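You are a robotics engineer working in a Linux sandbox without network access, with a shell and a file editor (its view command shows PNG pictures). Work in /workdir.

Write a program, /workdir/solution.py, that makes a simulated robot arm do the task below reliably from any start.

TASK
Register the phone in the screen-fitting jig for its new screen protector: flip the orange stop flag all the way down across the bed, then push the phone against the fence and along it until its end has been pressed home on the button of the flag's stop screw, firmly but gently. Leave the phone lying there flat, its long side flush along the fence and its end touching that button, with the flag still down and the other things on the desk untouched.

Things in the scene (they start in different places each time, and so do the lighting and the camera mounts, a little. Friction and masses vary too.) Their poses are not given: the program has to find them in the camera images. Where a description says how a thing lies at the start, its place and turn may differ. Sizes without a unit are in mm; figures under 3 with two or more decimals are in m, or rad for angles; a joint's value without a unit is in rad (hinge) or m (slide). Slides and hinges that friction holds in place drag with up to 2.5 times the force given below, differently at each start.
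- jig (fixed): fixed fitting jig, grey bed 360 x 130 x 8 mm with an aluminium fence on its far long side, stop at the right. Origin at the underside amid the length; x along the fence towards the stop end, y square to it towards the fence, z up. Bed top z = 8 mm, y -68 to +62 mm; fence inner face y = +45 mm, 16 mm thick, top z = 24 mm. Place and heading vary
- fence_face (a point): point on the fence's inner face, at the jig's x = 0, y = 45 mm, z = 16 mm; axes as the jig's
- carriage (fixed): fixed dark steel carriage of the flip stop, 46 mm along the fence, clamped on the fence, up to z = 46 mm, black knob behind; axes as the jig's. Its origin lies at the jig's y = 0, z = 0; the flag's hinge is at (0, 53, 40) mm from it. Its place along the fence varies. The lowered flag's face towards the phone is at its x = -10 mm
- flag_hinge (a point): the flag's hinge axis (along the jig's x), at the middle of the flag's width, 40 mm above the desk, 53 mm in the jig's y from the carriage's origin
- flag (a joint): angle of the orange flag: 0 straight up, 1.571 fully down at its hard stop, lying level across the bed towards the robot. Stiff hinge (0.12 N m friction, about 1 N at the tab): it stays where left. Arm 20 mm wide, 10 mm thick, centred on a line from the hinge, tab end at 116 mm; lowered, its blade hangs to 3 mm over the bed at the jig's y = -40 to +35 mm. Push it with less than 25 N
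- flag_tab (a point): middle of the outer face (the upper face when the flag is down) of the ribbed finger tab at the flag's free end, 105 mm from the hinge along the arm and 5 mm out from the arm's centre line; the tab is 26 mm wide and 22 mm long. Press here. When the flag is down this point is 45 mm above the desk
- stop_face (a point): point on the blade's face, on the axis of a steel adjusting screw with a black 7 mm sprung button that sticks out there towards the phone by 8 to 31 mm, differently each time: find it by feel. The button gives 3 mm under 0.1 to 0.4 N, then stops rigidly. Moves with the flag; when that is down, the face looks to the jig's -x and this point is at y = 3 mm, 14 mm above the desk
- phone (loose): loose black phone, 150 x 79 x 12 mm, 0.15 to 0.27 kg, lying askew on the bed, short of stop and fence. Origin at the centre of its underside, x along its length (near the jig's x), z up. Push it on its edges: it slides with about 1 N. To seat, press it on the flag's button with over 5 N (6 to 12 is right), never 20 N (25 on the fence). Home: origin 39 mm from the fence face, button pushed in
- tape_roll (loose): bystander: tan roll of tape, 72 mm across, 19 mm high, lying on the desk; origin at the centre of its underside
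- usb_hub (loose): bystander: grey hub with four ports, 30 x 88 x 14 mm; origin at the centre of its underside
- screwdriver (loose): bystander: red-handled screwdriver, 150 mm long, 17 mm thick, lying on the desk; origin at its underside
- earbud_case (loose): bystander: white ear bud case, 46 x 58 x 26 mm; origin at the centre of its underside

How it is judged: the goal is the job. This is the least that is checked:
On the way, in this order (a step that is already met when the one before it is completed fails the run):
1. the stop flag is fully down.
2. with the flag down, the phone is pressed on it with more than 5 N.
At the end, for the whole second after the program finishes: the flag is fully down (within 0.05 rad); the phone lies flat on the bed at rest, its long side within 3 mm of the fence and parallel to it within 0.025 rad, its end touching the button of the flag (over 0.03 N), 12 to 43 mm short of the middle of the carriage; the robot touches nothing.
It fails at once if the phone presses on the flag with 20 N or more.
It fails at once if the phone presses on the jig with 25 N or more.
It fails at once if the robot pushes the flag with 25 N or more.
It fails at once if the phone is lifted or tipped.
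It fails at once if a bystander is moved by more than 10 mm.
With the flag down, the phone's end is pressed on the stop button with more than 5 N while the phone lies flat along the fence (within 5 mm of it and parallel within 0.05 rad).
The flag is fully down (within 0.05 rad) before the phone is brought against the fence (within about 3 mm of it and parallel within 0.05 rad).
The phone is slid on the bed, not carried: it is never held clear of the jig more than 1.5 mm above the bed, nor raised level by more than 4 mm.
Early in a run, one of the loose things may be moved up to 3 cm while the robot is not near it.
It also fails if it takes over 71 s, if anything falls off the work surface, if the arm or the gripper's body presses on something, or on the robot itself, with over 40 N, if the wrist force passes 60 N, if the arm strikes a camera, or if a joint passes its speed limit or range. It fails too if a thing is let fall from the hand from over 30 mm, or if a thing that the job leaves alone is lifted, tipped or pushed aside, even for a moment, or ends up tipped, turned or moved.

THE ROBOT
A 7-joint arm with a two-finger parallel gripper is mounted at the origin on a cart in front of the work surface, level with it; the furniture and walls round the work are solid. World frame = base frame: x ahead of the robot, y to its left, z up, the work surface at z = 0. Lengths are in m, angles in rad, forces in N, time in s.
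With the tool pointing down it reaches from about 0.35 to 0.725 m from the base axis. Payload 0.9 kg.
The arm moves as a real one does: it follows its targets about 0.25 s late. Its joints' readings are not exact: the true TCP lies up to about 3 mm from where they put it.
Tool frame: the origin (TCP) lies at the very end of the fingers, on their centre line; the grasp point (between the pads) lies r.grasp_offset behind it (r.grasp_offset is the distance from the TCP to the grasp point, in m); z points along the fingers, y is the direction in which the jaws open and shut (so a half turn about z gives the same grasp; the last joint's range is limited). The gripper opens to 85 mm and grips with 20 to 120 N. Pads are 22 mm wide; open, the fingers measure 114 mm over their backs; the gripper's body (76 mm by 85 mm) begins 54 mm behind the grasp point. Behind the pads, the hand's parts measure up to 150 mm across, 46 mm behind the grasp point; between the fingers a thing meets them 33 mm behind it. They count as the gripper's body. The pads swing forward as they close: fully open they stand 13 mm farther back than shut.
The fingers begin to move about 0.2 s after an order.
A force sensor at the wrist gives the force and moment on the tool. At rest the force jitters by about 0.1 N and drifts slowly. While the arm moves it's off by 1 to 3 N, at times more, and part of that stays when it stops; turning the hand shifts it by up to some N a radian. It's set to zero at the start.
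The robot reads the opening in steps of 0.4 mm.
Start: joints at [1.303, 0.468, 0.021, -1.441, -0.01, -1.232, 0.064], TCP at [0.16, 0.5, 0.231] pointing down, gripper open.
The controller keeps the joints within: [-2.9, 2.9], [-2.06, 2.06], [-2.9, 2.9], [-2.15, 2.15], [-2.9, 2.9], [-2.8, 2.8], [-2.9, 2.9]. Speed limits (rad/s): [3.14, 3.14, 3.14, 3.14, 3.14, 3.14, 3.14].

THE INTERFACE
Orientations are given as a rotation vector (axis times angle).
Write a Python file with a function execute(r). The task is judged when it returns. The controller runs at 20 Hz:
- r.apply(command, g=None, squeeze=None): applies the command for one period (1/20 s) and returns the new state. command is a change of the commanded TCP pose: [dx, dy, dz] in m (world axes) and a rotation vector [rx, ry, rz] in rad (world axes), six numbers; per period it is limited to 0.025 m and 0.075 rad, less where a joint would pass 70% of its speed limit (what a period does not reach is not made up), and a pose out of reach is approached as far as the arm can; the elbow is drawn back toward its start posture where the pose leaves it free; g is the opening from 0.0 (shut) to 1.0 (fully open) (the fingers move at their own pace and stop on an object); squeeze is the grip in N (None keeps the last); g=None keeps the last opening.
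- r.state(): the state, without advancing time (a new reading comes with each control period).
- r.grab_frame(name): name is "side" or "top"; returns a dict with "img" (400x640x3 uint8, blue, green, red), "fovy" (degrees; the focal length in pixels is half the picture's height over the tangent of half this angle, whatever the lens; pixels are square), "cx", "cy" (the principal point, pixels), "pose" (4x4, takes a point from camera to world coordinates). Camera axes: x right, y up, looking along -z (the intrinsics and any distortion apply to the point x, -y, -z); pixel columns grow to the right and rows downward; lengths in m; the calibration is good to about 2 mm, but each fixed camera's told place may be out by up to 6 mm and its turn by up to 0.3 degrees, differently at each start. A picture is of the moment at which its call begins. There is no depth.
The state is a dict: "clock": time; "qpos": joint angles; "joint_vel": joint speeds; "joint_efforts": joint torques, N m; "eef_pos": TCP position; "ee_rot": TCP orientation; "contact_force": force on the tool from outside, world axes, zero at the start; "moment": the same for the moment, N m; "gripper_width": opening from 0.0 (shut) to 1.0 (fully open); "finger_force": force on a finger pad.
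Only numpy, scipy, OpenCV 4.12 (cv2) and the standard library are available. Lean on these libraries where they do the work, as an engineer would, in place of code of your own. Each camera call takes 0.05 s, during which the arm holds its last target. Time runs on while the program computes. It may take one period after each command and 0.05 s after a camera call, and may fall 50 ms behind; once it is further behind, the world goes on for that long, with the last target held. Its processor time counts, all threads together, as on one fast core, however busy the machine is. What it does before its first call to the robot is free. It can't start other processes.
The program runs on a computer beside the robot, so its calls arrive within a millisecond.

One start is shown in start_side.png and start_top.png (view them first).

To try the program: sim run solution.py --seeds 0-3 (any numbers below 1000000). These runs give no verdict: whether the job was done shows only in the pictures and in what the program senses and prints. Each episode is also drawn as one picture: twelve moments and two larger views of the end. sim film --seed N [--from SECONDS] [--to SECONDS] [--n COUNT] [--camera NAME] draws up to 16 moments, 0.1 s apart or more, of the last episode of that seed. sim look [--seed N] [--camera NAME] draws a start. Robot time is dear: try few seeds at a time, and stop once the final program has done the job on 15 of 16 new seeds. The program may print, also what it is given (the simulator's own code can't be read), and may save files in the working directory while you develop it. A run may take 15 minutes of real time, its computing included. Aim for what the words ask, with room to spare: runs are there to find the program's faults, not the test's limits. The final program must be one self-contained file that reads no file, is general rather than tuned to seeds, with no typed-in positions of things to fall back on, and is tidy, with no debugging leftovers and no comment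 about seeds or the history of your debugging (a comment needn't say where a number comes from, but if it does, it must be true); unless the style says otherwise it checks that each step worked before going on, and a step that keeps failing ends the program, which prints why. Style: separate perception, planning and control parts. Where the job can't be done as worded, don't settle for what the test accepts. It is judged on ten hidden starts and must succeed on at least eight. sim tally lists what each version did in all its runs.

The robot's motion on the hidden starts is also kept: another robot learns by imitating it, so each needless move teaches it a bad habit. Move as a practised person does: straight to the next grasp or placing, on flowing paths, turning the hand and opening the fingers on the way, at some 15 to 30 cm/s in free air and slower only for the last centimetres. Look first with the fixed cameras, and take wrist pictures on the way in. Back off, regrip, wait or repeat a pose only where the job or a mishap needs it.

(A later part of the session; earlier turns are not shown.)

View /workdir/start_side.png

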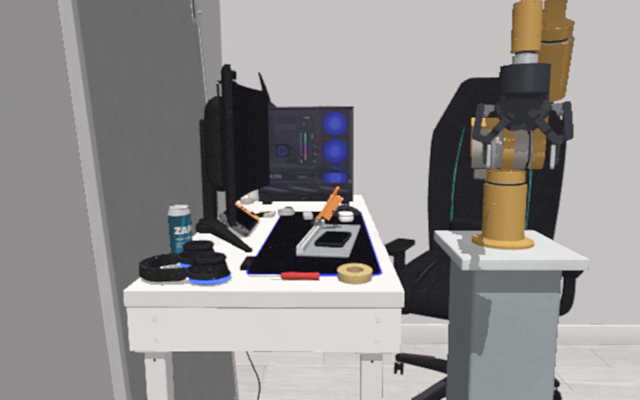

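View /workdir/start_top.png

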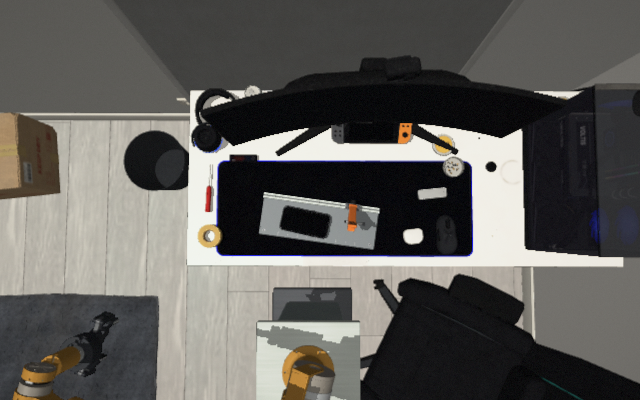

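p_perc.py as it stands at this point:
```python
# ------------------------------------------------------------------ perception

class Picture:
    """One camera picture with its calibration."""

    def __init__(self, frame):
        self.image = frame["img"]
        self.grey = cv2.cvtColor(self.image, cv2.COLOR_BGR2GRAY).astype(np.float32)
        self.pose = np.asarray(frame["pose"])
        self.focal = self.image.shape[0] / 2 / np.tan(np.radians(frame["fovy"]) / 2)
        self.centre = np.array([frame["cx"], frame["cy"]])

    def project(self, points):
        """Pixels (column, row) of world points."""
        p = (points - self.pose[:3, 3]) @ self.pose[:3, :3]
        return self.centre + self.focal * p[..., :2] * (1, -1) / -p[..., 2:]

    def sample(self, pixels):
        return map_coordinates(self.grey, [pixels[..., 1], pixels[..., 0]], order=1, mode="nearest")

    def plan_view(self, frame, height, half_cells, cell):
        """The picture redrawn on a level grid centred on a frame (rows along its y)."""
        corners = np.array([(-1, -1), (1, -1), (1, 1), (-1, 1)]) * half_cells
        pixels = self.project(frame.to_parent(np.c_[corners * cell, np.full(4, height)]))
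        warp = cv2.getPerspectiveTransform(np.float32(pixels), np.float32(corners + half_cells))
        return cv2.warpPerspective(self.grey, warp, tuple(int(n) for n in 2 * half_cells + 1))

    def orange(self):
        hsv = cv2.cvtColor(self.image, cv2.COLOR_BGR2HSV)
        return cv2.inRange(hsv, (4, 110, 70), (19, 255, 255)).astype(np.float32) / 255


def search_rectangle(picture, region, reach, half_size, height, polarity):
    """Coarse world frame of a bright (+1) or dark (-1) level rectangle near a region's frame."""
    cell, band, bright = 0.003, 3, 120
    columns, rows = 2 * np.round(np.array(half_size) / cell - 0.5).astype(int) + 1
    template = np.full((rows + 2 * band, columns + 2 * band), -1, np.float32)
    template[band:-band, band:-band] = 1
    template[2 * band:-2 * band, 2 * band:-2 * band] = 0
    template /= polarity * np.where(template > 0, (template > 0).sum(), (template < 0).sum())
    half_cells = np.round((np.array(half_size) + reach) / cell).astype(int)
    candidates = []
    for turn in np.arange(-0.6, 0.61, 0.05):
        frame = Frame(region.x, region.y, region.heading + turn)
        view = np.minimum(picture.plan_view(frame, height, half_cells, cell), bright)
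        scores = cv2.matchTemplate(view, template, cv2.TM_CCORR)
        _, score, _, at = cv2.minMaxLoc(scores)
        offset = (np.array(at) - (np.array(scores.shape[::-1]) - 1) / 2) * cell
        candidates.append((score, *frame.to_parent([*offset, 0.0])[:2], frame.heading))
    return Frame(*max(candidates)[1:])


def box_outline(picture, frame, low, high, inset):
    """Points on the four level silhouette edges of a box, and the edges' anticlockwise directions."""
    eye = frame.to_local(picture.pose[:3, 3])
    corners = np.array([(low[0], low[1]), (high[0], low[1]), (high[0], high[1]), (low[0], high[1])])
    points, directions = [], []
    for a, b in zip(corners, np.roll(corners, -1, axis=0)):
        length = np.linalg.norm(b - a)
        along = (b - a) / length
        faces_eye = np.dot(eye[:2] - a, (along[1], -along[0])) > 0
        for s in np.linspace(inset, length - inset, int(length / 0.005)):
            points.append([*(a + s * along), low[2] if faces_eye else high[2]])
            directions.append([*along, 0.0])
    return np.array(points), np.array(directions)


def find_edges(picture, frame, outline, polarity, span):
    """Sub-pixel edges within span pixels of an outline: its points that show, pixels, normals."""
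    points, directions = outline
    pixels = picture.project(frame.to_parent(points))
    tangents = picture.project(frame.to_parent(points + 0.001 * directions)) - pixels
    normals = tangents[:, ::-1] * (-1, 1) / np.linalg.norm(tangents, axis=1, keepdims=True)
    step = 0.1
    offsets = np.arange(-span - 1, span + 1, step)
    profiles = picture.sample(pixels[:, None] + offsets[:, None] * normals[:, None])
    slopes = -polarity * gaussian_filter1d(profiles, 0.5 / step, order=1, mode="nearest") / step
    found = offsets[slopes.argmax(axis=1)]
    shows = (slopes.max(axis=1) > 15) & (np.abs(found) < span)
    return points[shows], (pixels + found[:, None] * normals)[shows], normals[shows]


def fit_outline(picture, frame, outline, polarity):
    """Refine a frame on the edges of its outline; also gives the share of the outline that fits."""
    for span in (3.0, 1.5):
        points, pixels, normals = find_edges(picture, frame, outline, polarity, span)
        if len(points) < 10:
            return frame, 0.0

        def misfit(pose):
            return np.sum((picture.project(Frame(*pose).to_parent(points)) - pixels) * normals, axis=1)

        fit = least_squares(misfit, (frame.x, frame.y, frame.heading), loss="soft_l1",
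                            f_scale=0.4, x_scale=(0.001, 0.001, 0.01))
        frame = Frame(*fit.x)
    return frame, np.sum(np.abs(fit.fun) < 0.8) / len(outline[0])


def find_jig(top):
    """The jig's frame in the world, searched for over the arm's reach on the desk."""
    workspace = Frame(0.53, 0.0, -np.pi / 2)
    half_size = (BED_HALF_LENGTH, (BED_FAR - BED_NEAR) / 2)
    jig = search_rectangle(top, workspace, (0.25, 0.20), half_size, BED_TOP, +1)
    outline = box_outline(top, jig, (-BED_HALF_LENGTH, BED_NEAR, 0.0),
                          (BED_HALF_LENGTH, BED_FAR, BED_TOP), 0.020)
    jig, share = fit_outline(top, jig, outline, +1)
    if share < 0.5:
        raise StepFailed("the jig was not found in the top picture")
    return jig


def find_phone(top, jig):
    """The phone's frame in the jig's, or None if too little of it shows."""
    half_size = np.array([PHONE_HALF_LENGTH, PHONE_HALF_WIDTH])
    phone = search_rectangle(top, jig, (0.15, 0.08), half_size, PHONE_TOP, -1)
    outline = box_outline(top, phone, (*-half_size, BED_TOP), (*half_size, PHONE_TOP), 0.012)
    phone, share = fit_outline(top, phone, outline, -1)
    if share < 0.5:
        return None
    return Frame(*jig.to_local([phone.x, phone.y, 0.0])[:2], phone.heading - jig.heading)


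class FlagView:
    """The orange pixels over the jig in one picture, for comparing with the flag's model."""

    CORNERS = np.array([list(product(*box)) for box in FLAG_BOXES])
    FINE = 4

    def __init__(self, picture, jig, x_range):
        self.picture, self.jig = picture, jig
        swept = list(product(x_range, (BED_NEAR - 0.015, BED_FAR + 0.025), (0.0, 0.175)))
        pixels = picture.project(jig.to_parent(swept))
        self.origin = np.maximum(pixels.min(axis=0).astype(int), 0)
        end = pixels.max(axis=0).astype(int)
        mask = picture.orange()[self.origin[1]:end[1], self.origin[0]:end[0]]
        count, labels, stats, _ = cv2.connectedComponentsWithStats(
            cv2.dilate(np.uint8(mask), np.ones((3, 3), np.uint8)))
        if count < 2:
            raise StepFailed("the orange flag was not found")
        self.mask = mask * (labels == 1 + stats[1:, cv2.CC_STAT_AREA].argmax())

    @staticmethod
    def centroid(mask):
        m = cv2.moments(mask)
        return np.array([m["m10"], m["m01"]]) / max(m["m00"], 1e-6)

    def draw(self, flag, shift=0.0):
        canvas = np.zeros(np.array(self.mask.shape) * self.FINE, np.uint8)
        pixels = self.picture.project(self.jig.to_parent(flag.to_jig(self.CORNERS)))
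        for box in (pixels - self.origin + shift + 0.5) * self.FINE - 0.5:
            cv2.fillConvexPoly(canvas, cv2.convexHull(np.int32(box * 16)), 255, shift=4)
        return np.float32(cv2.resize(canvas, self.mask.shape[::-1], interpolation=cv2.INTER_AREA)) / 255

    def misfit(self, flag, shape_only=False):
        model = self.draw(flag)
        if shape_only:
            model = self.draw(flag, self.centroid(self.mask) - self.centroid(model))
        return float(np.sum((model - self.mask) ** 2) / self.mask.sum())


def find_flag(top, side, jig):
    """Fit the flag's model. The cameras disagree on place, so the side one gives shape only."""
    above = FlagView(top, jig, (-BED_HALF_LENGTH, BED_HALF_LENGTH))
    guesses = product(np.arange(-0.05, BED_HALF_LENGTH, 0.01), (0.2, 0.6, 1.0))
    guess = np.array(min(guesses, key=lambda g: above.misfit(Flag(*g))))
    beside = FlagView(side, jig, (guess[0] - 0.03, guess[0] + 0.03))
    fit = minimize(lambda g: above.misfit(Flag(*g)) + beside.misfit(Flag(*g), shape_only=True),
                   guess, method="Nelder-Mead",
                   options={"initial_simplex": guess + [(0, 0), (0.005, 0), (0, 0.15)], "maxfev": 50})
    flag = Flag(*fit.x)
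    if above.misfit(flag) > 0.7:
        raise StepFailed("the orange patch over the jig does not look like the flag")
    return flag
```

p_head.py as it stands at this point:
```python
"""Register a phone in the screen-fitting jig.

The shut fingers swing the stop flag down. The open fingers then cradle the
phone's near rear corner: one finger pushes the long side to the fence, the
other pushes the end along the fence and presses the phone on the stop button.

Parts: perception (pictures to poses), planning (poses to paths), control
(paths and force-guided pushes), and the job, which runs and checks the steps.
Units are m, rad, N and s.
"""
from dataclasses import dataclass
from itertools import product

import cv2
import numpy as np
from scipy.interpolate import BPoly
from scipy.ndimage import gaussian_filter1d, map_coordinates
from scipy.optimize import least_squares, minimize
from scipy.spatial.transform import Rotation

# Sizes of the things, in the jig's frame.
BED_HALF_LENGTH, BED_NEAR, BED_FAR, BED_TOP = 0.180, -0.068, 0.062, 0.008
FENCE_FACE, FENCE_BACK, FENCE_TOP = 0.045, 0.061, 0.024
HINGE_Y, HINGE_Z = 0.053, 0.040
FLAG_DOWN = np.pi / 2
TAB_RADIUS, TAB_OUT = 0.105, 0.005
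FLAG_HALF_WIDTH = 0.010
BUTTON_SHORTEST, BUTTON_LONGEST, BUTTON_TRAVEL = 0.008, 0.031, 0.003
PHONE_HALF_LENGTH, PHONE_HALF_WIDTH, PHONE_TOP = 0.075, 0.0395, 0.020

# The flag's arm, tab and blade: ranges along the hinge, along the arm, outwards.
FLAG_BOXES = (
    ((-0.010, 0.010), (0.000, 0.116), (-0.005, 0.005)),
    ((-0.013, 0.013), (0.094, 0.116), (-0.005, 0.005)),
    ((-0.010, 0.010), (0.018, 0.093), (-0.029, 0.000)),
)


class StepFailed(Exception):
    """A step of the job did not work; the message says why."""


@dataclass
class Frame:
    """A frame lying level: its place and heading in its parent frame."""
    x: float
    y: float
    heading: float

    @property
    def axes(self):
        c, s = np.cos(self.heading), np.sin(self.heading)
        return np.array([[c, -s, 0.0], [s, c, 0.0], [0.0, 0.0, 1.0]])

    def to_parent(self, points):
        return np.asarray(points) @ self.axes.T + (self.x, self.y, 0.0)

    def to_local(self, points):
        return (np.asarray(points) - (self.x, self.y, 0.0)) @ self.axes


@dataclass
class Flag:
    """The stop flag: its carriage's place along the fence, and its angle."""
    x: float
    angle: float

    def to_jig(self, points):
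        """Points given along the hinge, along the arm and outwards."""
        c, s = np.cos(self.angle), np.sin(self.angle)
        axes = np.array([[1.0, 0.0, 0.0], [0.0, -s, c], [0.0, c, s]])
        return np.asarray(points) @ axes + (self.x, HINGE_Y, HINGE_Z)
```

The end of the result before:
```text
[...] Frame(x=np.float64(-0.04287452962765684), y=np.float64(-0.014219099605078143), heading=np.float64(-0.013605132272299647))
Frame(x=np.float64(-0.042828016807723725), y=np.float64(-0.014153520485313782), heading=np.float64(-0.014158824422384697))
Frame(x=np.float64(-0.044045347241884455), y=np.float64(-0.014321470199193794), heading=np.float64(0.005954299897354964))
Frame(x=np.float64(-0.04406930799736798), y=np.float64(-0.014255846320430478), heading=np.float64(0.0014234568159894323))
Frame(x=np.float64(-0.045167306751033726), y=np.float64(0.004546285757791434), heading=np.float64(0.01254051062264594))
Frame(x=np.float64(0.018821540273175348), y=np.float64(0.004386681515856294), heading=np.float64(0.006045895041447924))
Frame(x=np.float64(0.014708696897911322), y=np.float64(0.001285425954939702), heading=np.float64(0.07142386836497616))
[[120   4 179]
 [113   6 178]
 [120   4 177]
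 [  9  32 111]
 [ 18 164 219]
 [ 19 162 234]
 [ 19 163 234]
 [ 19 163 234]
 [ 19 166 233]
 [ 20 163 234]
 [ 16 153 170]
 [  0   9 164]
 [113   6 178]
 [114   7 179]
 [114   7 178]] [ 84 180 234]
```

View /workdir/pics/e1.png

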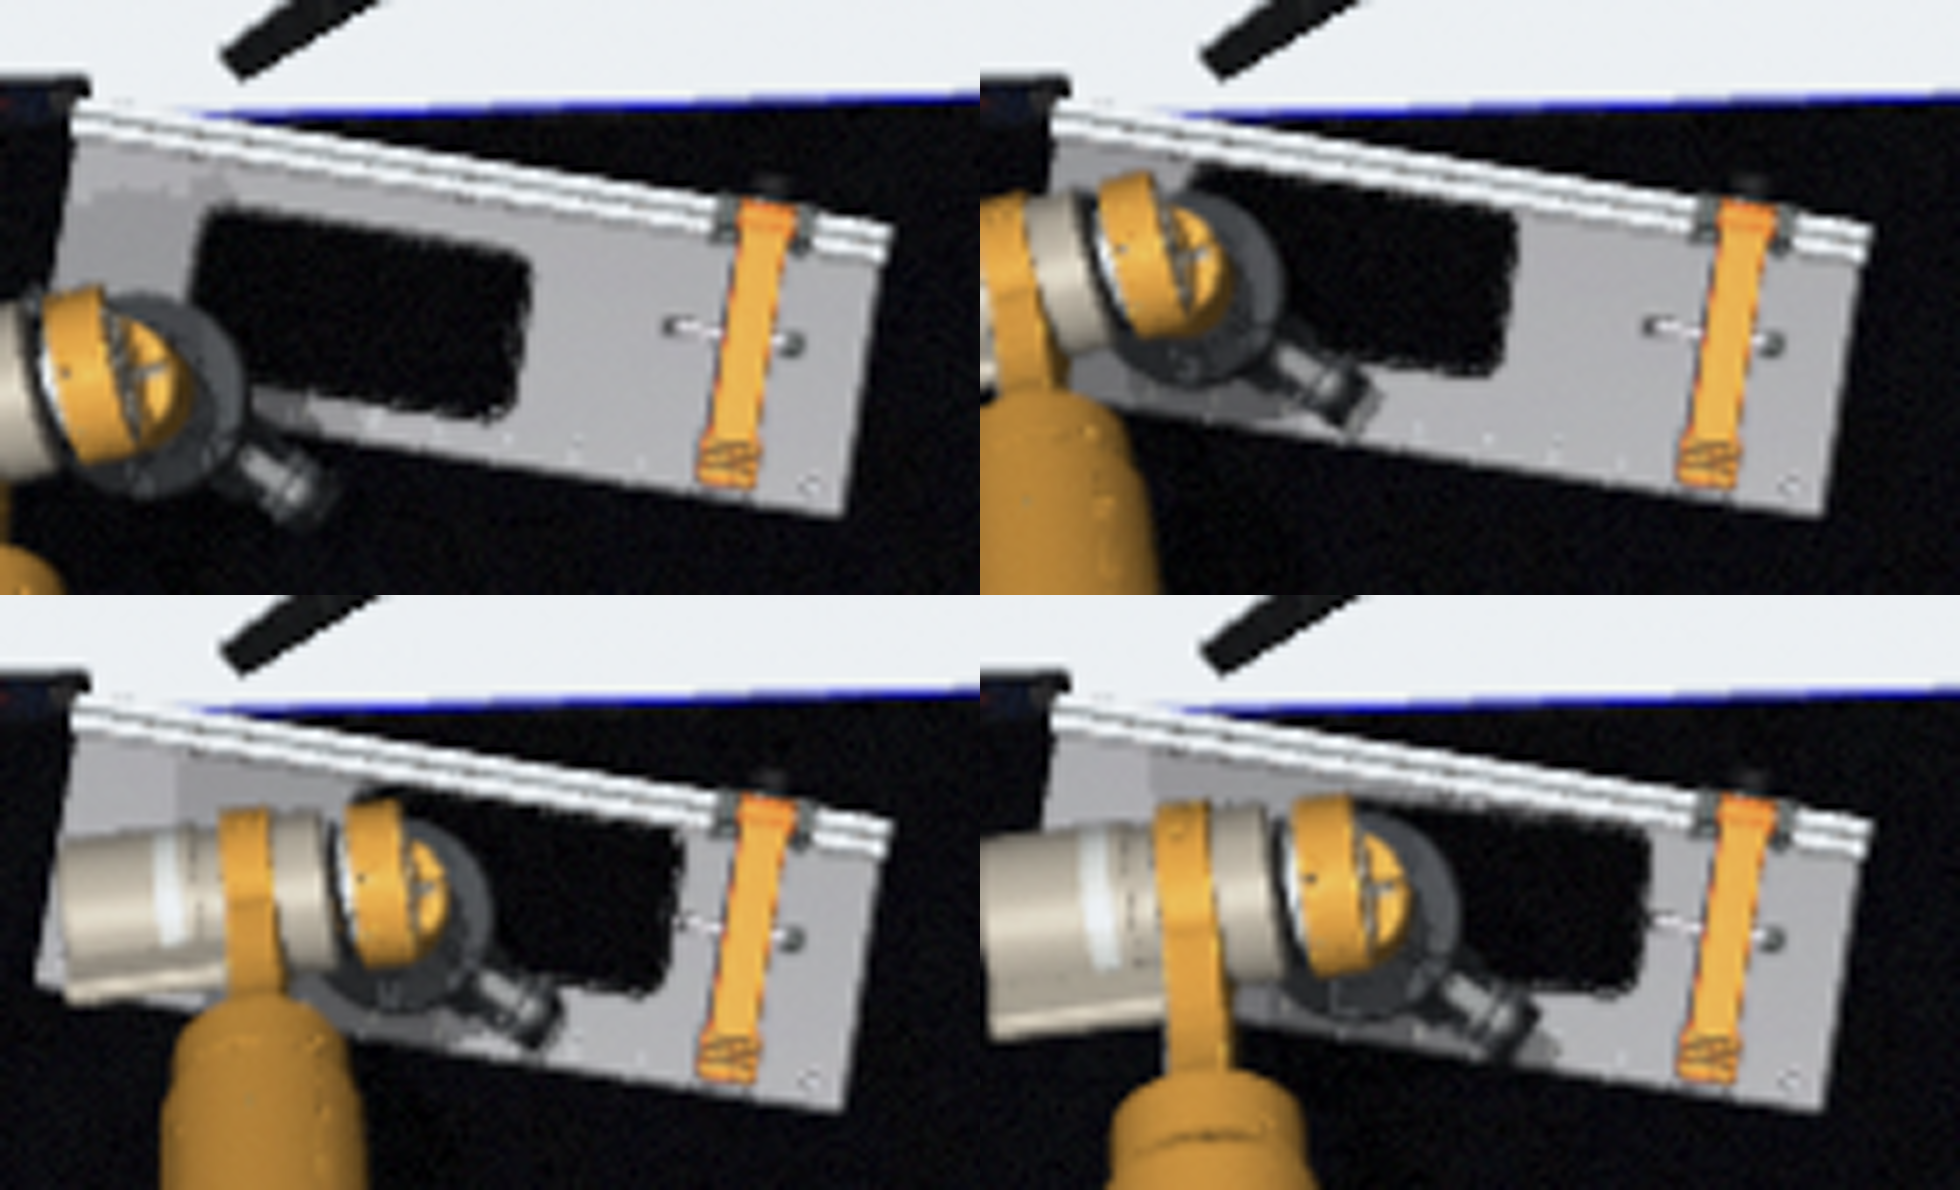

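```bash
cd /workdir; python3 - <<'E'
s=open('p_perc.py').read()
s=s.replace('(19, 255, 255)','(24, 255, 255)').replace('loss="soft_l1"','loss="cauchy"')
s=s.replace('''    outline = box_outline(top, jig, (-BED_HALF_LENGTH, BED_NEAR, 0.0),
                          (BED_HALF_LENGTH, BED_FAR, BED_TOP), 0.020)
    jig, share = fit_outline(top, jig, outline, +1)
''','''    points, directions = box_outline(top, jig, (-BED_HALF_LENGTH, BED_NEAR, 0.0),
                                     (BED_HALF_LENGTH, BED_FAR, BED_TOP), 0.020)
    points[np.isclose(points[:, 1], BED_FAR), 1:] = FENCE_BACK, FENCE_TOP  # it hides the bed's edge
    jig, share = fit_outline(top, jig, (points, directions), +1)
''')
s=s.replace('''class FlagView:''','''def find_phone_end(top, jig, phone):
    """The jig's x of the phone's leading end, measured on that edge alone; None if it is hidden."""
    across = np.r_[np.linspace(-0.028, -0.010, 7), np.linspace(0.006, 0.028, 8)]
    points = phone.to_parent([(PHONE_HALF_LENGTH, y, PHONE_TOP) for y in across])
    points, pixels, normals = find_edges(top, jig, (points, phone.axes[:, 1]), -1, 3.0)
    if len(points) < 8:
        return None
    expected = top.project(jig.to_parent(points))
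    scale = np.linalg.norm(top.project(jig.to_parent(points + (0.001, 0, 0))) - expected, axis=1) / 0.001
    return np.median(points[:, 0] + np.sum((pixels - expected) * normals, axis=1) / scale)


class FlagView:''')
s=s.replace('''    def misfit(self, flag, shape_only=False):
        model = self.draw(flag)
        if shape_only:
            model = self.draw(flag, self.centroid(self.mask) - self.centroid(model))
''','''    def shift(self, flag):
        """Pixels from where the model puts the flag to where it shows."""
        return self.centroid(self.mask) - self.centroid(self.draw(flag))

    def misfit(self, flag, shape_only=False):
        model = self.draw(flag, self.shift(flag) if shape_only else 0.0)
''')
s=s.replace("(0.2, 0.6, 1.0))","(0.3, 0.8, 1.4))")
s+='''def reconcile_cameras(side, jig, flag):
    """The jig's frame to steer by: midway between where the two cameras put it."""
    columns = FlagView(side, jig, (flag.x - 0.03, flag.x + 0.03)).shift(flag)[0]
    distance = np.linalg.norm(jig.to_parent(flag.to_jig(np.zeros(3))) - side.pose[:3, 3])
    dx, dy = 0.5 * columns * distance / side.focal * side.pose[:2, 0]
    return Frame(jig.x + dx, jig.y + dy, jig.heading)


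'''
open('p_perc.py','w').write(s)
h=open('p_head.py').read().replace('from dataclasses','from collections import deque\nfrom dataclasses')
open('p_head.py','w').write(h)
E
cat > p_rest.py <<'E'
# -------------------------------------------------------------------- planning
# A hand pose is (x, y, z, yaw) in the jig's frame, tool pointing down; yaw is
# the heading of the line along which the jaws open. A path is a list of legs,
# each an array of poses with the speed at which to run through them.

X, Y, Z, YAW = range(4)
SHUT, OPEN = 0.0, 1.0
JAW_GAP, PAD_WIDTH, OPEN_PAD_SETBACK = 0.085, 0.022, 0.013

FREE_SPEED, NEAR_SPEED, FLIP_SPEED, PUSH_SPEED = 0.28, 0.16, 0.09, 0.05
TOUCH_DOWN_SPEED, TOUCH_FENCE_SPEED = 0.005, 0.008
PLACE_MARGIN = 0.016   # room left for the cameras' and the arm's errors
FENCE_MARGIN = 0.010   # stretches that are covered by feel
BUTTON_MARGIN = 0.006
HEIGHT_MARGIN = 0.004

# Turned by this yaw, the open pads' edges meet the middles of the phone's end and long side.
CRADLE_YAW = -0.42
END_FINGER, SIDE_FINGER = Frame(0.0, 0.0, CRADLE_YAW).to_parent(
    [(-JAW_GAP / 2, PAD_WIDTH / 2, 0.0), (JAW_GAP / 2, PAD_WIDTH / 2, 0.0)])
CRADLE_Z = BED_TOP + 0.0045 - OPEN_PAD_SETBACK
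CRADLE_Y_AT_FENCE = FENCE_FACE - 2 * PHONE_HALF_WIDTH - SIDE_FINGER[Y]
HOVER_HEIGHT = 0.035
TAB_DOWN_Z = HINGE_Z + TAB_OUT


def curve(*control_poses):
    """Poses along a Bezier curve."""
    return BPoly(np.array(control_poses, float)[:, None], [0, 1])(np.linspace(0, 1, 60))


def pose_on_tab(flag, angle):
    """Shut fingers with their near edge on the tab, with the flag at this angle."""
    radius = TAB_RADIUS + np.interp(angle, (0.0, FLAG_DOWN), (-0.005, 0.006))
    edge = Flag(flag.x, angle).to_jig([0.0, radius, TAB_OUT])
    return np.r_[edge + (0.0, PAD_WIDTH / 2, 0.0), 0.0]


def plan_to_flag(start, flag):
    """Swoop in behind the flag's tab."""
    behind = pose_on_tab(flag, flag.angle - PLACE_MARGIN / TAB_RADIUS)
    towards_start = (start - behind) * (1, 1, 0, 0)
    lead = towards_start * min(1.0, 0.06 / np.linalg.norm(towards_start))
    above = behind + (0.0, 0.008, 0.030, 0.0)
    return [(curve(start, above + lead + (0, 0, 0.03, 0), above + (0, 0, 0.02, 0), above), FREE_SPEED),
            (curve(above, behind + (0.0, 0.008, 0.0, 0.0), behind), NEAR_SPEED)]


def plan_flip(flag):
    """Follow the tab's arc to just above the flag's hard stop."""
    last = FLAG_DOWN - HEIGHT_MARGIN / TAB_RADIUS
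    first = min(flag.angle, last) - PLACE_MARGIN / TAB_RADIUS
    slow = last - 0.1
    return [(np.array([pose_on_tab(flag, a) for a in np.linspace(begin, end, 30)]), speed)
            for begin, end, speed in ((first, slow, FLIP_SPEED), (slow, last, FLIP_SPEED / 3))]


def cradle_pose(phone, clearance, z):
    """The fingers standing this far off the phone's rear end and near side."""
    end, side = phone.to_parent([(-PHONE_HALF_LENGTH, -clearance, 0.0), (-clearance, -PHONE_HALF_WIDTH, 0.0)])
    return np.array([end[X] - END_FINGER[X] - clearance, side[Y] - SIDE_FINGER[Y] - clearance, z, CRADLE_YAW])


def plan_to_phone(start, phone, z):
    """Arch over to a pose above the phone's near rear corner."""
    hover = cradle_pose(phone, PLACE_MARGIN, z + HOVER_HEIGHT)
    rise, fall = start.copy(), hover.copy()
    rise[Z], fall[Z] = max(start[Z], TAB_DOWN_Z + 0.040), hover[Z] + 0.030
    return [(curve(start, rise, fall, hover), FREE_SPEED * 0.8)]


def plan_descent(start, phone, z):
    """Come down beside the phone, first making up for any change in its place."""
    beside = cradle_pose(phone, PLACE_MARGIN, z)
    hover = beside + (0.0, 0.0, HOVER_HEIGHT, 0.0)
    return [(curve(start, hover), NEAR_SPEED), (curve(hover, beside), NEAR_SPEED / 2)]


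def cradle_x_at_button(flag, length):
    """The hand's x when the phone's end is this far from the flag's face."""
    return flag.x - FLAG_HALF_WIDTH - length - 2 * PHONE_HALF_LENGTH - END_FINGER[X]


def plan_to_fence(start, phone, flag):
    """Close in on the corner and bring the phone to just short of the fence."""
    touch = cradle_pose(phone, 0.0, start[Z])
    touch[X] = min(touch[X], cradle_x_at_button(flag, BUTTON_LONGEST) - PLACE_MARGIN)
    short = touch.copy()
    short[Y] = CRADLE_Y_AT_FENCE - FENCE_MARGIN
    touch[Y] = min(touch[Y], short[Y])
    return [(curve(start, touch, short), PUSH_SPEED)]


def plan_slide(start, flag):
    """Along the fence, to just short of the longest button."""
    short = start.copy()
    short[X] = max(start[X], cradle_x_at_button(flag, BUTTON_LONGEST) - BUTTON_MARGIN)
    return [(curve(start, short), PUSH_SPEED)]


def plan_release(start):
    """Let go without dragging the phone, and uncover it for the top camera.

    The side finger swings clear while the end finger still holds the phone on
    the button; only then does the end finger back off, straight along the fence.
    """
    swing = -0.08
    pivot_shift = END_FINGER - Frame(0.0, 0.0, swing).to_parent(END_FINGER)
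    swung = start + np.r_[pivot_shift, swing] - (0.002, 0.0, 0.0, 0.0)
    clear = swung - (0.018, 0.0, 0.0, 0.0)
    away = clear + (-0.055, -0.025, 0.070, 0.0)
    return [(curve(start, swung), 0.018), (curve(swung, clear), PUSH_SPEED),
            (curve(clear, clear - (0.020, 0.0, 0.0, 0.0), away), NEAR_SPEED)]


# --------------------------------------------------------------------- control

PERIOD = 0.05
YAW_RADIUS = 0.05      # counts a turn as travel when a path is timed
BLEND = np.hanning(11)[1:-1] / np.hanning(11).sum()
COLLISION_FORCE = 16.0
FLAG_STOP_FORCE, FENCE_TOUCH_FORCE, FENCE_HOLD_FORCE, SEAT_FORCE = 6.0, 3.5, 3.0, 10.0
FENCE_GAIN, SEAT_GAIN = 0.0006, 0.0013   # (m/s)/N
HEIGHT_GAIN = 1.5                        # 1/s


class Arm:
    """Drives the hand in the jig's frame.

    Path steps are spread over the next few periods, so that one leg flows
    into the next; corrections by feel act at once, on top of them.
    """

    def __init__(self, robot, jig):
        self.robot, self.jig = robot, jig
        self.state = robot.state()
        jaws = Rotation.from_rotvec(self.state["ee_rot"]).as_matrix()[:, 1] @ jig.axes
        self.goal = np.r_[self.position, np.arctan2(jaws[Y], jaws[X])]
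        self.pending = np.zeros((len(BLEND), 4))
        self.opening = None
        self.readings = deque([self.state["contact_force"] @ jig.axes], maxlen=10)
        self.zero = np.zeros(3)

    @property
    def position(self):
        return self.jig.to_local(self.state["eef_pos"])

    @property
    def push(self):
        """The force that the hand exerts."""
        return self.zero - self.readings[-1]

    def tare(self):
        """Take the recent readings, made in free air, as zero."""
        self.zero = np.median(self.readings, axis=0)

    def tick(self, path_step=np.zeros(4), velocity=np.zeros(3)):
        correction = np.r_[velocity * PERIOD, 0.0]
        self.goal = self.goal + path_step + correction
        self.pending += np.outer(BLEND, path_step)
        step = self.pending[0] + correction
        self.pending = np.vstack([self.pending[1:], np.zeros(4)])
        self.state = self.robot.apply(np.r_[self.jig.axes @ step[:3], 0.0, 0.0, step[YAW]], g=self.opening)
        self.readings.append(self.state["contact_force"] @ self.jig.axes)

    def follow(self, path, steer=lambda: np.zeros(3), guarded=True):
        """Run through a path, adding steer's velocity. Returns with the hand still moving."""
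        poses = np.vstack([leg for leg, _ in path])
        speeds = np.concatenate([np.full(len(leg), speed) for leg, speed in path])
        lengths = np.linalg.norm(np.diff(poses, axis=0) * (1, 1, 1, YAW_RADIUS), axis=1)
        times = np.r_[0.0, np.cumsum(lengths / speeds[1:])]
        ticks = np.linspace(0.0, times[-1], int(np.ceil(times[-1] / PERIOD)) + 1)
        for step in np.diff([np.interp(ticks, times, column) for column in poses.T]).T:
            self.tick(step, steer())
            if guarded and np.linalg.norm(self.push) > COLLISION_FORCE:
                raise StepFailed("the hand met something in its way")

    def feel(self, steer, axis, force, limit, periods=1):
        """Move at steer's velocity until the push along an axis has reached a signed force."""
        sign, held = np.sign(force), 0
        deadline = self.state["clock"] + 10.0
        while sign * (limit - self.position[axis]) > 0 and self.state["clock"] < deadline:
            self.tick(velocity=steer())
            held = held + 1 if sign * self.push[axis] >= abs(force) else 0
            if held >= periods:
                return True
        return False

    def settle(self):
        """Let the motion under way run out."""
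        for _ in range(len(BLEND) + 2):
            self.tick()

    def back_away(self):
        """After a mishap: drop the motion under way, yield to the load and rise clear."""
        self.goal = self.goal - self.pending.sum(axis=0)
        self.pending[:] = 0.0
        lead = self.goal[:3] - self.position
        for _ in range(4):
            self.tick(velocity=-lead / (4 * PERIOD))
        eased = self.goal - np.r_[0.012 * self.push / max(np.linalg.norm(self.push), 5.0), 0.0]
        eased[Z] = max(eased[Z], self.goal[Z])
        self.follow([(curve(self.goal, eased), PUSH_SPEED / 2),
                     (curve(eased, eased + (0.0, 0.0, 0.06, 0.0)), NEAR_SPEED)], guarded=False)


# --------------------------------------------------------------------- the job

ATTEMPTS = 3


class Job:
    """The steps of the job, each with its check."""

    def __init__(self, robot):
        self.robot = robot
        top, side = self.look("top"), self.look("side")
        self.jig = find_jig(top)
        self.flag = find_flag(top, side, self.jig)
        self.phone = find_phone(top, self.jig)
        if self.phone is None:
            raise StepFailed("the phone was not found on the jig")
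        self.arm = Arm(robot, reconcile_cameras(side, self.jig, self.flag))
        self.cradle_z = CRADLE_Z

    def look(self, camera):
        return Picture(self.robot.grab_frame(camera))

    def update_phone(self):
        """Look for the phone again, as it may have been moved; tells whether it was seen."""
        seen = find_phone(self.look("top"), self.jig)
        self.phone = seen or self.phone
        return seen is not None

    def lower_flag(self):
        arm = self.arm
        arm.opening = SHUT
        arm.follow(plan_to_flag(arm.goal, self.flag))
        arm.tare()
        arm.follow(plan_flip(self.flag))
        self.update_phone()
        if not arm.feel(lambda: np.array([0.0, 0.0, -TOUCH_DOWN_SPEED]), Z, -FLAG_STOP_FORCE,
                        TAB_DOWN_Z - 2 * HEIGHT_MARGIN):
            raise StepFailed("the fingers did not meet the flag's hard stop")
        height_error = arm.position[Z] - TAB_DOWN_Z
        if height_error > HEIGHT_MARGIN:
            raise StepFailed(f"the flag stuck {height_error * 1000:.0f} mm above its hard stop")
        self.cradle_z = CRADLE_Z + max(height_error, -HEIGHT_MARGIN / 2)

    def cradle_phone(self):
        arm = self.arm
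        (poses, speed), = plan_to_phone(arm.goal, self.phone, self.cradle_z)
        lifted = len(poses) // 3
        arm.follow([(poses[:lifted + 1], speed)], guarded=False)
        arm.opening = OPEN
        arm.follow([(poses[lifted:], speed)])
        self.update_phone()
        arm.follow(plan_descent(arm.goal, self.phone, self.cradle_z))

    def height_rate(self):
        """Vertical speed that keeps the fingertips at their height when the arm yields."""
        return HEIGHT_GAIN * (self.cradle_z - self.arm.position[Z])

    def hug_fence(self):
        return np.array([0.0, FENCE_GAIN * (FENCE_HOLD_FORCE - self.arm.push[Y]), self.height_rate()])

    def press_home(self):
        return self.hug_fence() + (SEAT_GAIN * (SEAT_FORCE - self.arm.push[X]), 0.0, 0.0)

    def push_to_fence(self):
        arm = self.arm
        (poses, speed), = plan_to_fence(arm.goal, self.phone, self.flag)
        free = len(poses) // 2
        arm.follow([(poses[:free + 1], speed)])
        arm.tare()
        arm.follow([(poses[free:], speed)])
        if not arm.feel(lambda: np.array([0.0, TOUCH_FENCE_SPEED, 0.0]), Y, FENCE_TOUCH_FORCE,
                        CRADLE_Y_AT_FENCE + PLACE_MARGIN):
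            raise StepFailed("the phone did not come up against the fence")

    def push_to_button(self):
        arm = self.arm
        arm.follow(plan_slide(arm.goal, self.flag), self.hug_fence)
        farthest = cradle_x_at_button(self.flag, BUTTON_SHORTEST - BUTTON_TRAVEL) + PLACE_MARGIN
        if not arm.feel(self.press_home, X, SEAT_FORCE - 1.0, farthest, periods=5):
            raise StepFailed("the phone did not come up against the stop button")

    def release_and_check(self):
        pressed = self.look("top")
        self.arm.follow(plan_release(self.arm.goal), guarded=False)
        self.arm.settle()
        released = self.look("top")
        phone = find_phone(released, self.jig)
        if phone is None:
            raise StepFailed("the phone cannot be seen on the jig")
        gap = FENCE_FACE - PHONE_HALF_WIDTH - phone.y
        if gap > 0.0025 or abs(phone.heading) > 0.02:
            raise StepFailed(f"the phone lies {gap * 1000:.1f} mm off the fence, turned {phone.heading:.3f} rad")
        ends = [find_phone_end(picture, self.jig, phone) for picture in (pressed, released)]
        slipped = None not in ends and ends[0] - ends[1] > 0.7 * BUTTON_TRAVEL
        to_flag = self.flag.x - FLAG_HALF_WIDTH - phone.x - PHONE_HALF_LENGTH
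        if slipped or to_flag > BUTTON_LONGEST + BUTTON_TRAVEL:
            raise StepFailed("the phone lies short of the stop button")

    def seat_phone(self):
        self.cradle_phone()
        self.push_to_fence()
        self.push_to_button()
        self.release_and_check()

    def survey(self):
        """After a mishap: move out of both cameras' way and find the flag and the phone afresh."""
        self.arm.follow(plan_aside(self.arm.goal))
        self.arm.settle()
        self.flag = find_flag(self.look("top"), self.look("side"), self.jig)
        if not self.update_phone():
            raise StepFailed("the phone is no longer to be found on the jig")

    def attempt(self, step):
        for tries_left in reversed(range(ATTEMPTS)):
            try:
                return step()
            except StepFailed as failure:
                self.arm.back_away()
                if not tries_left:
                    self.arm.settle()
                    raise
                print(f"Trying again: {failure}.")
                self.survey()


def execute(r):
    try:
        job = Job(r)
        job.attempt(job.lower_flag)
        job.attempt(job.seat_phone)
    except StepFailed as failure:
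        print(f"Stopped: {failure}.")
    else:
        print("Done: the flag is down and the phone is seated on the fence and the button.")
E
python3 - <<'E'
s=open('/workdir/p_rest.py').read()
s=s.replace('''

# --------------------------------------------------------------------- control''','''

def plan_aside(start):
    """Up over the flag's height and off the jig's near rear corner."""
    aside = np.array([-BED_HALF_LENGTH, BED_NEAR - 0.05, 0.19, start[YAW]])
    rise = start.copy()
    rise[Z] = aside[Z]
    return [(curve(start, rise, aside), FREE_SPEED)]


# --------------------------------------------------------------------- control''')
open('/workdir/p_rest.py','w').write(s)
E
cat p_head.py p_perc.py p_rest.py > solution.py; rm p_*.py
cat > wrap.py <<'E'

import pickle,sys
_ex=execute
class _R:
    def __init__(s,r): s.r=r;s.log=[];s.pics=[];s.job=None
    def state(s): return s.r.state()
    def grab_frame(s,n):
        f=s.r.grab_frame(n);s.pics.append((n,s.r.state()['clock'],f));return f
    def apply(s,c,g=None):
        st=s.r.apply(c,g=g);f=sys._getframe(1);arm=f.f_locals['self'];f=f.f_back;n=f.f_code.co_name
        while not isinstance(f.f_locals.get('self'),Job): f=f.f_back
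        s.job=f.f_locals['self']
        s.log.append((f.f_code.co_name+'.'+n,arm.goal-arm.pending.sum(0),arm.zero.copy(),st,np.array(c)));return st
def execute(r):
    R=_R(r);_ex(R);R.grab_frame('side')
    j=R.job
    f='data/r_%d.pkl'%int(abs(R.pics[0][2]['pose'][:3,3].sum())*1e8)
    pickle.dump((R.log,R.pics,j and j.jig.__dict__,j and j.arm.jig.__dict__,j and j.flag.__dict__),open(f,'wb'));print(f)
E
cat > an.py <<'E'
import pickle,sys,re,itertools
from solution import *
np.set_printoptions(precision=1,suppress=True,linewidth=220)
def load(f):
    log,pics,j,aj,fl=pickle.load(open(f,'rb'));return log,pics,Frame(**j),Frame(**aj),Flag(**fl)
if sys.argv[1]=='d':
    log,pics,jig,aj,fl=load(sys.argv[2])
    for t,c,z,s,_ in log[::int(sys.argv[5])]:
        if float(sys.argv[3])<s['clock']<float(sys.argv[4]):
            p=aj.to_local(s['eef_pos']);print('%.2f'%s['clock'],t[-14:],p*1000,(c[:3]-p)*1000,z-s['contact_force']@aj.axes,'%.2f'%s['gripper_width'])
    sys.exit()
ims=[]
for line in open(sys.argv[1]):
    m=re.search(r'data/r_\d+.pkl',line)
    if not m:
        if line.startswith('seed') and 'ran' in line: seed=line.split(':')[0]
        if 'printed' not in line and 'drawn' not in line: print(re.sub(r'\(forces.*limit\)','',line.rstrip()))
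        continue
    log,pics,jig,aj,fl=load(m.group());o='    '+m.group()+' jig %.3f %.3f %.2f flag %.3f %.2f\n'%(jig.x,jig.y,jig.heading+np.pi/2,fl.x,fl.angle)
    for t,g in itertools.groupby(log,lambda l:l[0]):
        g=list(g);F=np.array([l[2]-l[3]['contact_force']@aj.axes for l in g]);p=aj.to_local(g[-1][3]['eef_pos'])
        if t=='lower_flag.feel': o+='    dz %.1f'%(1000*(p[2]-.045))
        if t=='cradle_phone.follow': o+=' flagF %.1f'%np.linalg.norm(F[:10],axis=1).max()
        if t=='push_to_fence.feel': o+=' dy %.1f'%(1000*(p[1]-CRADLE_Y_AT_FENCE))
        if t=='push_to_button.follow': o+=' slideFmax %s'%F.max(0)
        if t=='push_to_button.feel': o+=' seatF %s max %s dy %.1f'%(F[-4:].mean(0),F.max(0),1000*(p[1]-CRADLE_Y_AT_FENCE));px=p[0]
        if t=='release_and_check.follow': o+=' relmax %s'%F[:14].max(0)
        if t=='release_and_check.settle': o+=' resid %s'%F[-4:].mean(0)
    tops=[Picture(f) for n,t,f in pics if n=='top'];ph=[find_phone(t,jig) for t in tops]
    o+='\n    phones '+' | '.join('None' if p is None else '%.1f %.1f %.3f'%(p.x*1e3,p.y*1e3,p.heading) for p in ph)
    try:
        e=[find_phone_end(t,jig,ph[-1]) for t in tops[-2:]]
        o+='\n    slip %.1f short %.1f dx %.1f'%((e[0]-e[1])*1e3,(fl.x-ph[-1].x-.075)*1e3,1e3*(px+END_FINGER[0]+.075-ph[-1].x))
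        o+=' endflag %.3f'%find_flag(tops[-1],Picture(pics[-1][2]),jig).angle
    except Exception as ex: o+=' EXC %r'%ex
    print(o)
    row=[]
    for P in (tops[-2],tops[-1],Picture(pics[-1][2])):
        c=(P.project(jig.to_parent([0,0,0.02]))-(66,36)).astype(int);row.append(cv2.resize(P.image[c[1]:c[1]+72,c[0]:c[0]+132],None,fx=3.7,fy=3.7,interpolation=cv2.INTER_CUBIC))
    ims.append(cv2.putText(np.vstack(row),seed,(5,20),0,.7,(0,255,0),2))
while len(ims)%4: ims.append(ims[0]*0)
for k in range(0,len(ims),8): cv2.imwrite('pics/end%d.png'%(k//8),np.vstack([np.hstack(ims[i:i+4]) for i in range(k,min(k+8,len(ims)),4)]))
E
cat > go.sh <<'E'
cat solution.py wrap.py > dev.py; sim run dev.py --seeds $1 > out_$1.txt; python3 an.py out_$1.txt
E
sh go.sh 0-2
```

View /workdir/pics/end0.png

```text
seed 0: ran (18.9 s, 0.1 s of it while the program computed)
  peaks : {'wrist_N': 18.32, 'joint_speed': 0.23}
    Done: the flag is down and the phone is seated on the fence and the button.
    data/r_184594768.pkl jig 0.510 -0.062 -0.22 flag 0.136 0.70
    dz -0.4 flagF 18.8 dy 1.9 slideFmax [ 4.1 10.2  3.3] seatF [9.7 3.5 1.5] max [9.9 5.  2.2] dy 1.5 relmax [10.7  3.7  2.3] resid [-1.   0.1  0.6]
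    phones -54.7 -8.3 -0.104 | -54.7 -8.4 -0.105 | -55.2 -9.5 -0.103 | 46.5 4.6 0.002 | 45.4 5.5 -0.004
    slip 2.0 short 15.8 dx 6.5 EXC StepFailed('the orange patch over the jig does not look like the flag')
seed 1: ran (45.44 s, 0.09 s of it while the program computed)
  peaks : {'wrist_N': 15.04, 'joint_speed': 0.23}
    Trying again: the phone lies short of the stop button.
    Trying again: the phone lies short of the stop button.
    Stopped: the phone lies short of the stop button.
    data/r_183054957.pkl jig 0.505 0.036 0.20 flag 0.110 1.59
    dz -0.5 flagF 14.5 dy 4.2 slideFmax [ 4.4 11.2 -2.3] seatF [9.8 3.5 0.6] max [10.1  6.7  2. ] dy 3.6 relmax [10.4  3.5  0.8] resid [-0.7 -0.   0.8] flagF 1.2 dy 3.9 slideFmax [ 4.   6.9 -3.6] seatF [10.4  3.7  0.4] max [10.8  7.4  1.7] dy 3.8 relmax [11.2  4.2  0.2] resid [ 0.9 -0.3 -0.6] flagF 2.3 dy 3.8 slideFmax [ 3.1  7.1 -2.6] seatF [11.   4.   0.1] max [11.5  7.5  1.9] dy 3.8 relmax [11.7  4.4  2. ] resid [ 0.2  0.3 -0.3]
    phones -56.0 -20.9 0.013 | -55.0 -19.7 0.023 | -56.7 -21.7 0.011 | 4.0 4.8 0.005 | 2.6 5.3 -0.001 | 2.5 5.3 -0.001 | 2.6 5.3 -0.001 | 2.6 5.3 -0.001 | 4.5 4.8 0.005 | 2.7 5.3 -0.003 | 2.6 5.3 -0.002 | 2.6 5.3 -0.002 | 2.6 5.3 -0.003 | 4.4 4.8 0.006 | 2.8 5.3 -0.002
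    slip 2.4 short 32.7 dx 15.0 EXC StepFailed('the orange patch over the jig does not look like the flag')
seed 2: ran (18.13 s, 0.13 s of it while the program computed)
  peaks : {'wrist_N': 19.11, 'joint_speed': 0.23}
    Done: the flag is down and the phone is seated on the fence and the button.
    data/r_183816590.pkl jig 0.535 -0.098 -0.18 flag 0.126 0.51
    dz -0.5 flagF 19.0 dy -2.0 slideFmax [ 5.7 10.9  1.6] seatF [9.6 3.1 0.8] max [9.8 4.7 2.1] dy -2.6 relmax [10.2  3.2  1.2] resid [0.  0.8 0.1]
    phones -63.2 -11.7 -0.073 | -63.1 -11.8 -0.075 | None | 22.0 5.0 0.006 | 21.5 5.9 -0.013
    slip -0.8 short 29.5 dx 7.5 EXC StepFailed('the orange patch over the jig does not look like the flag')
3 run
```

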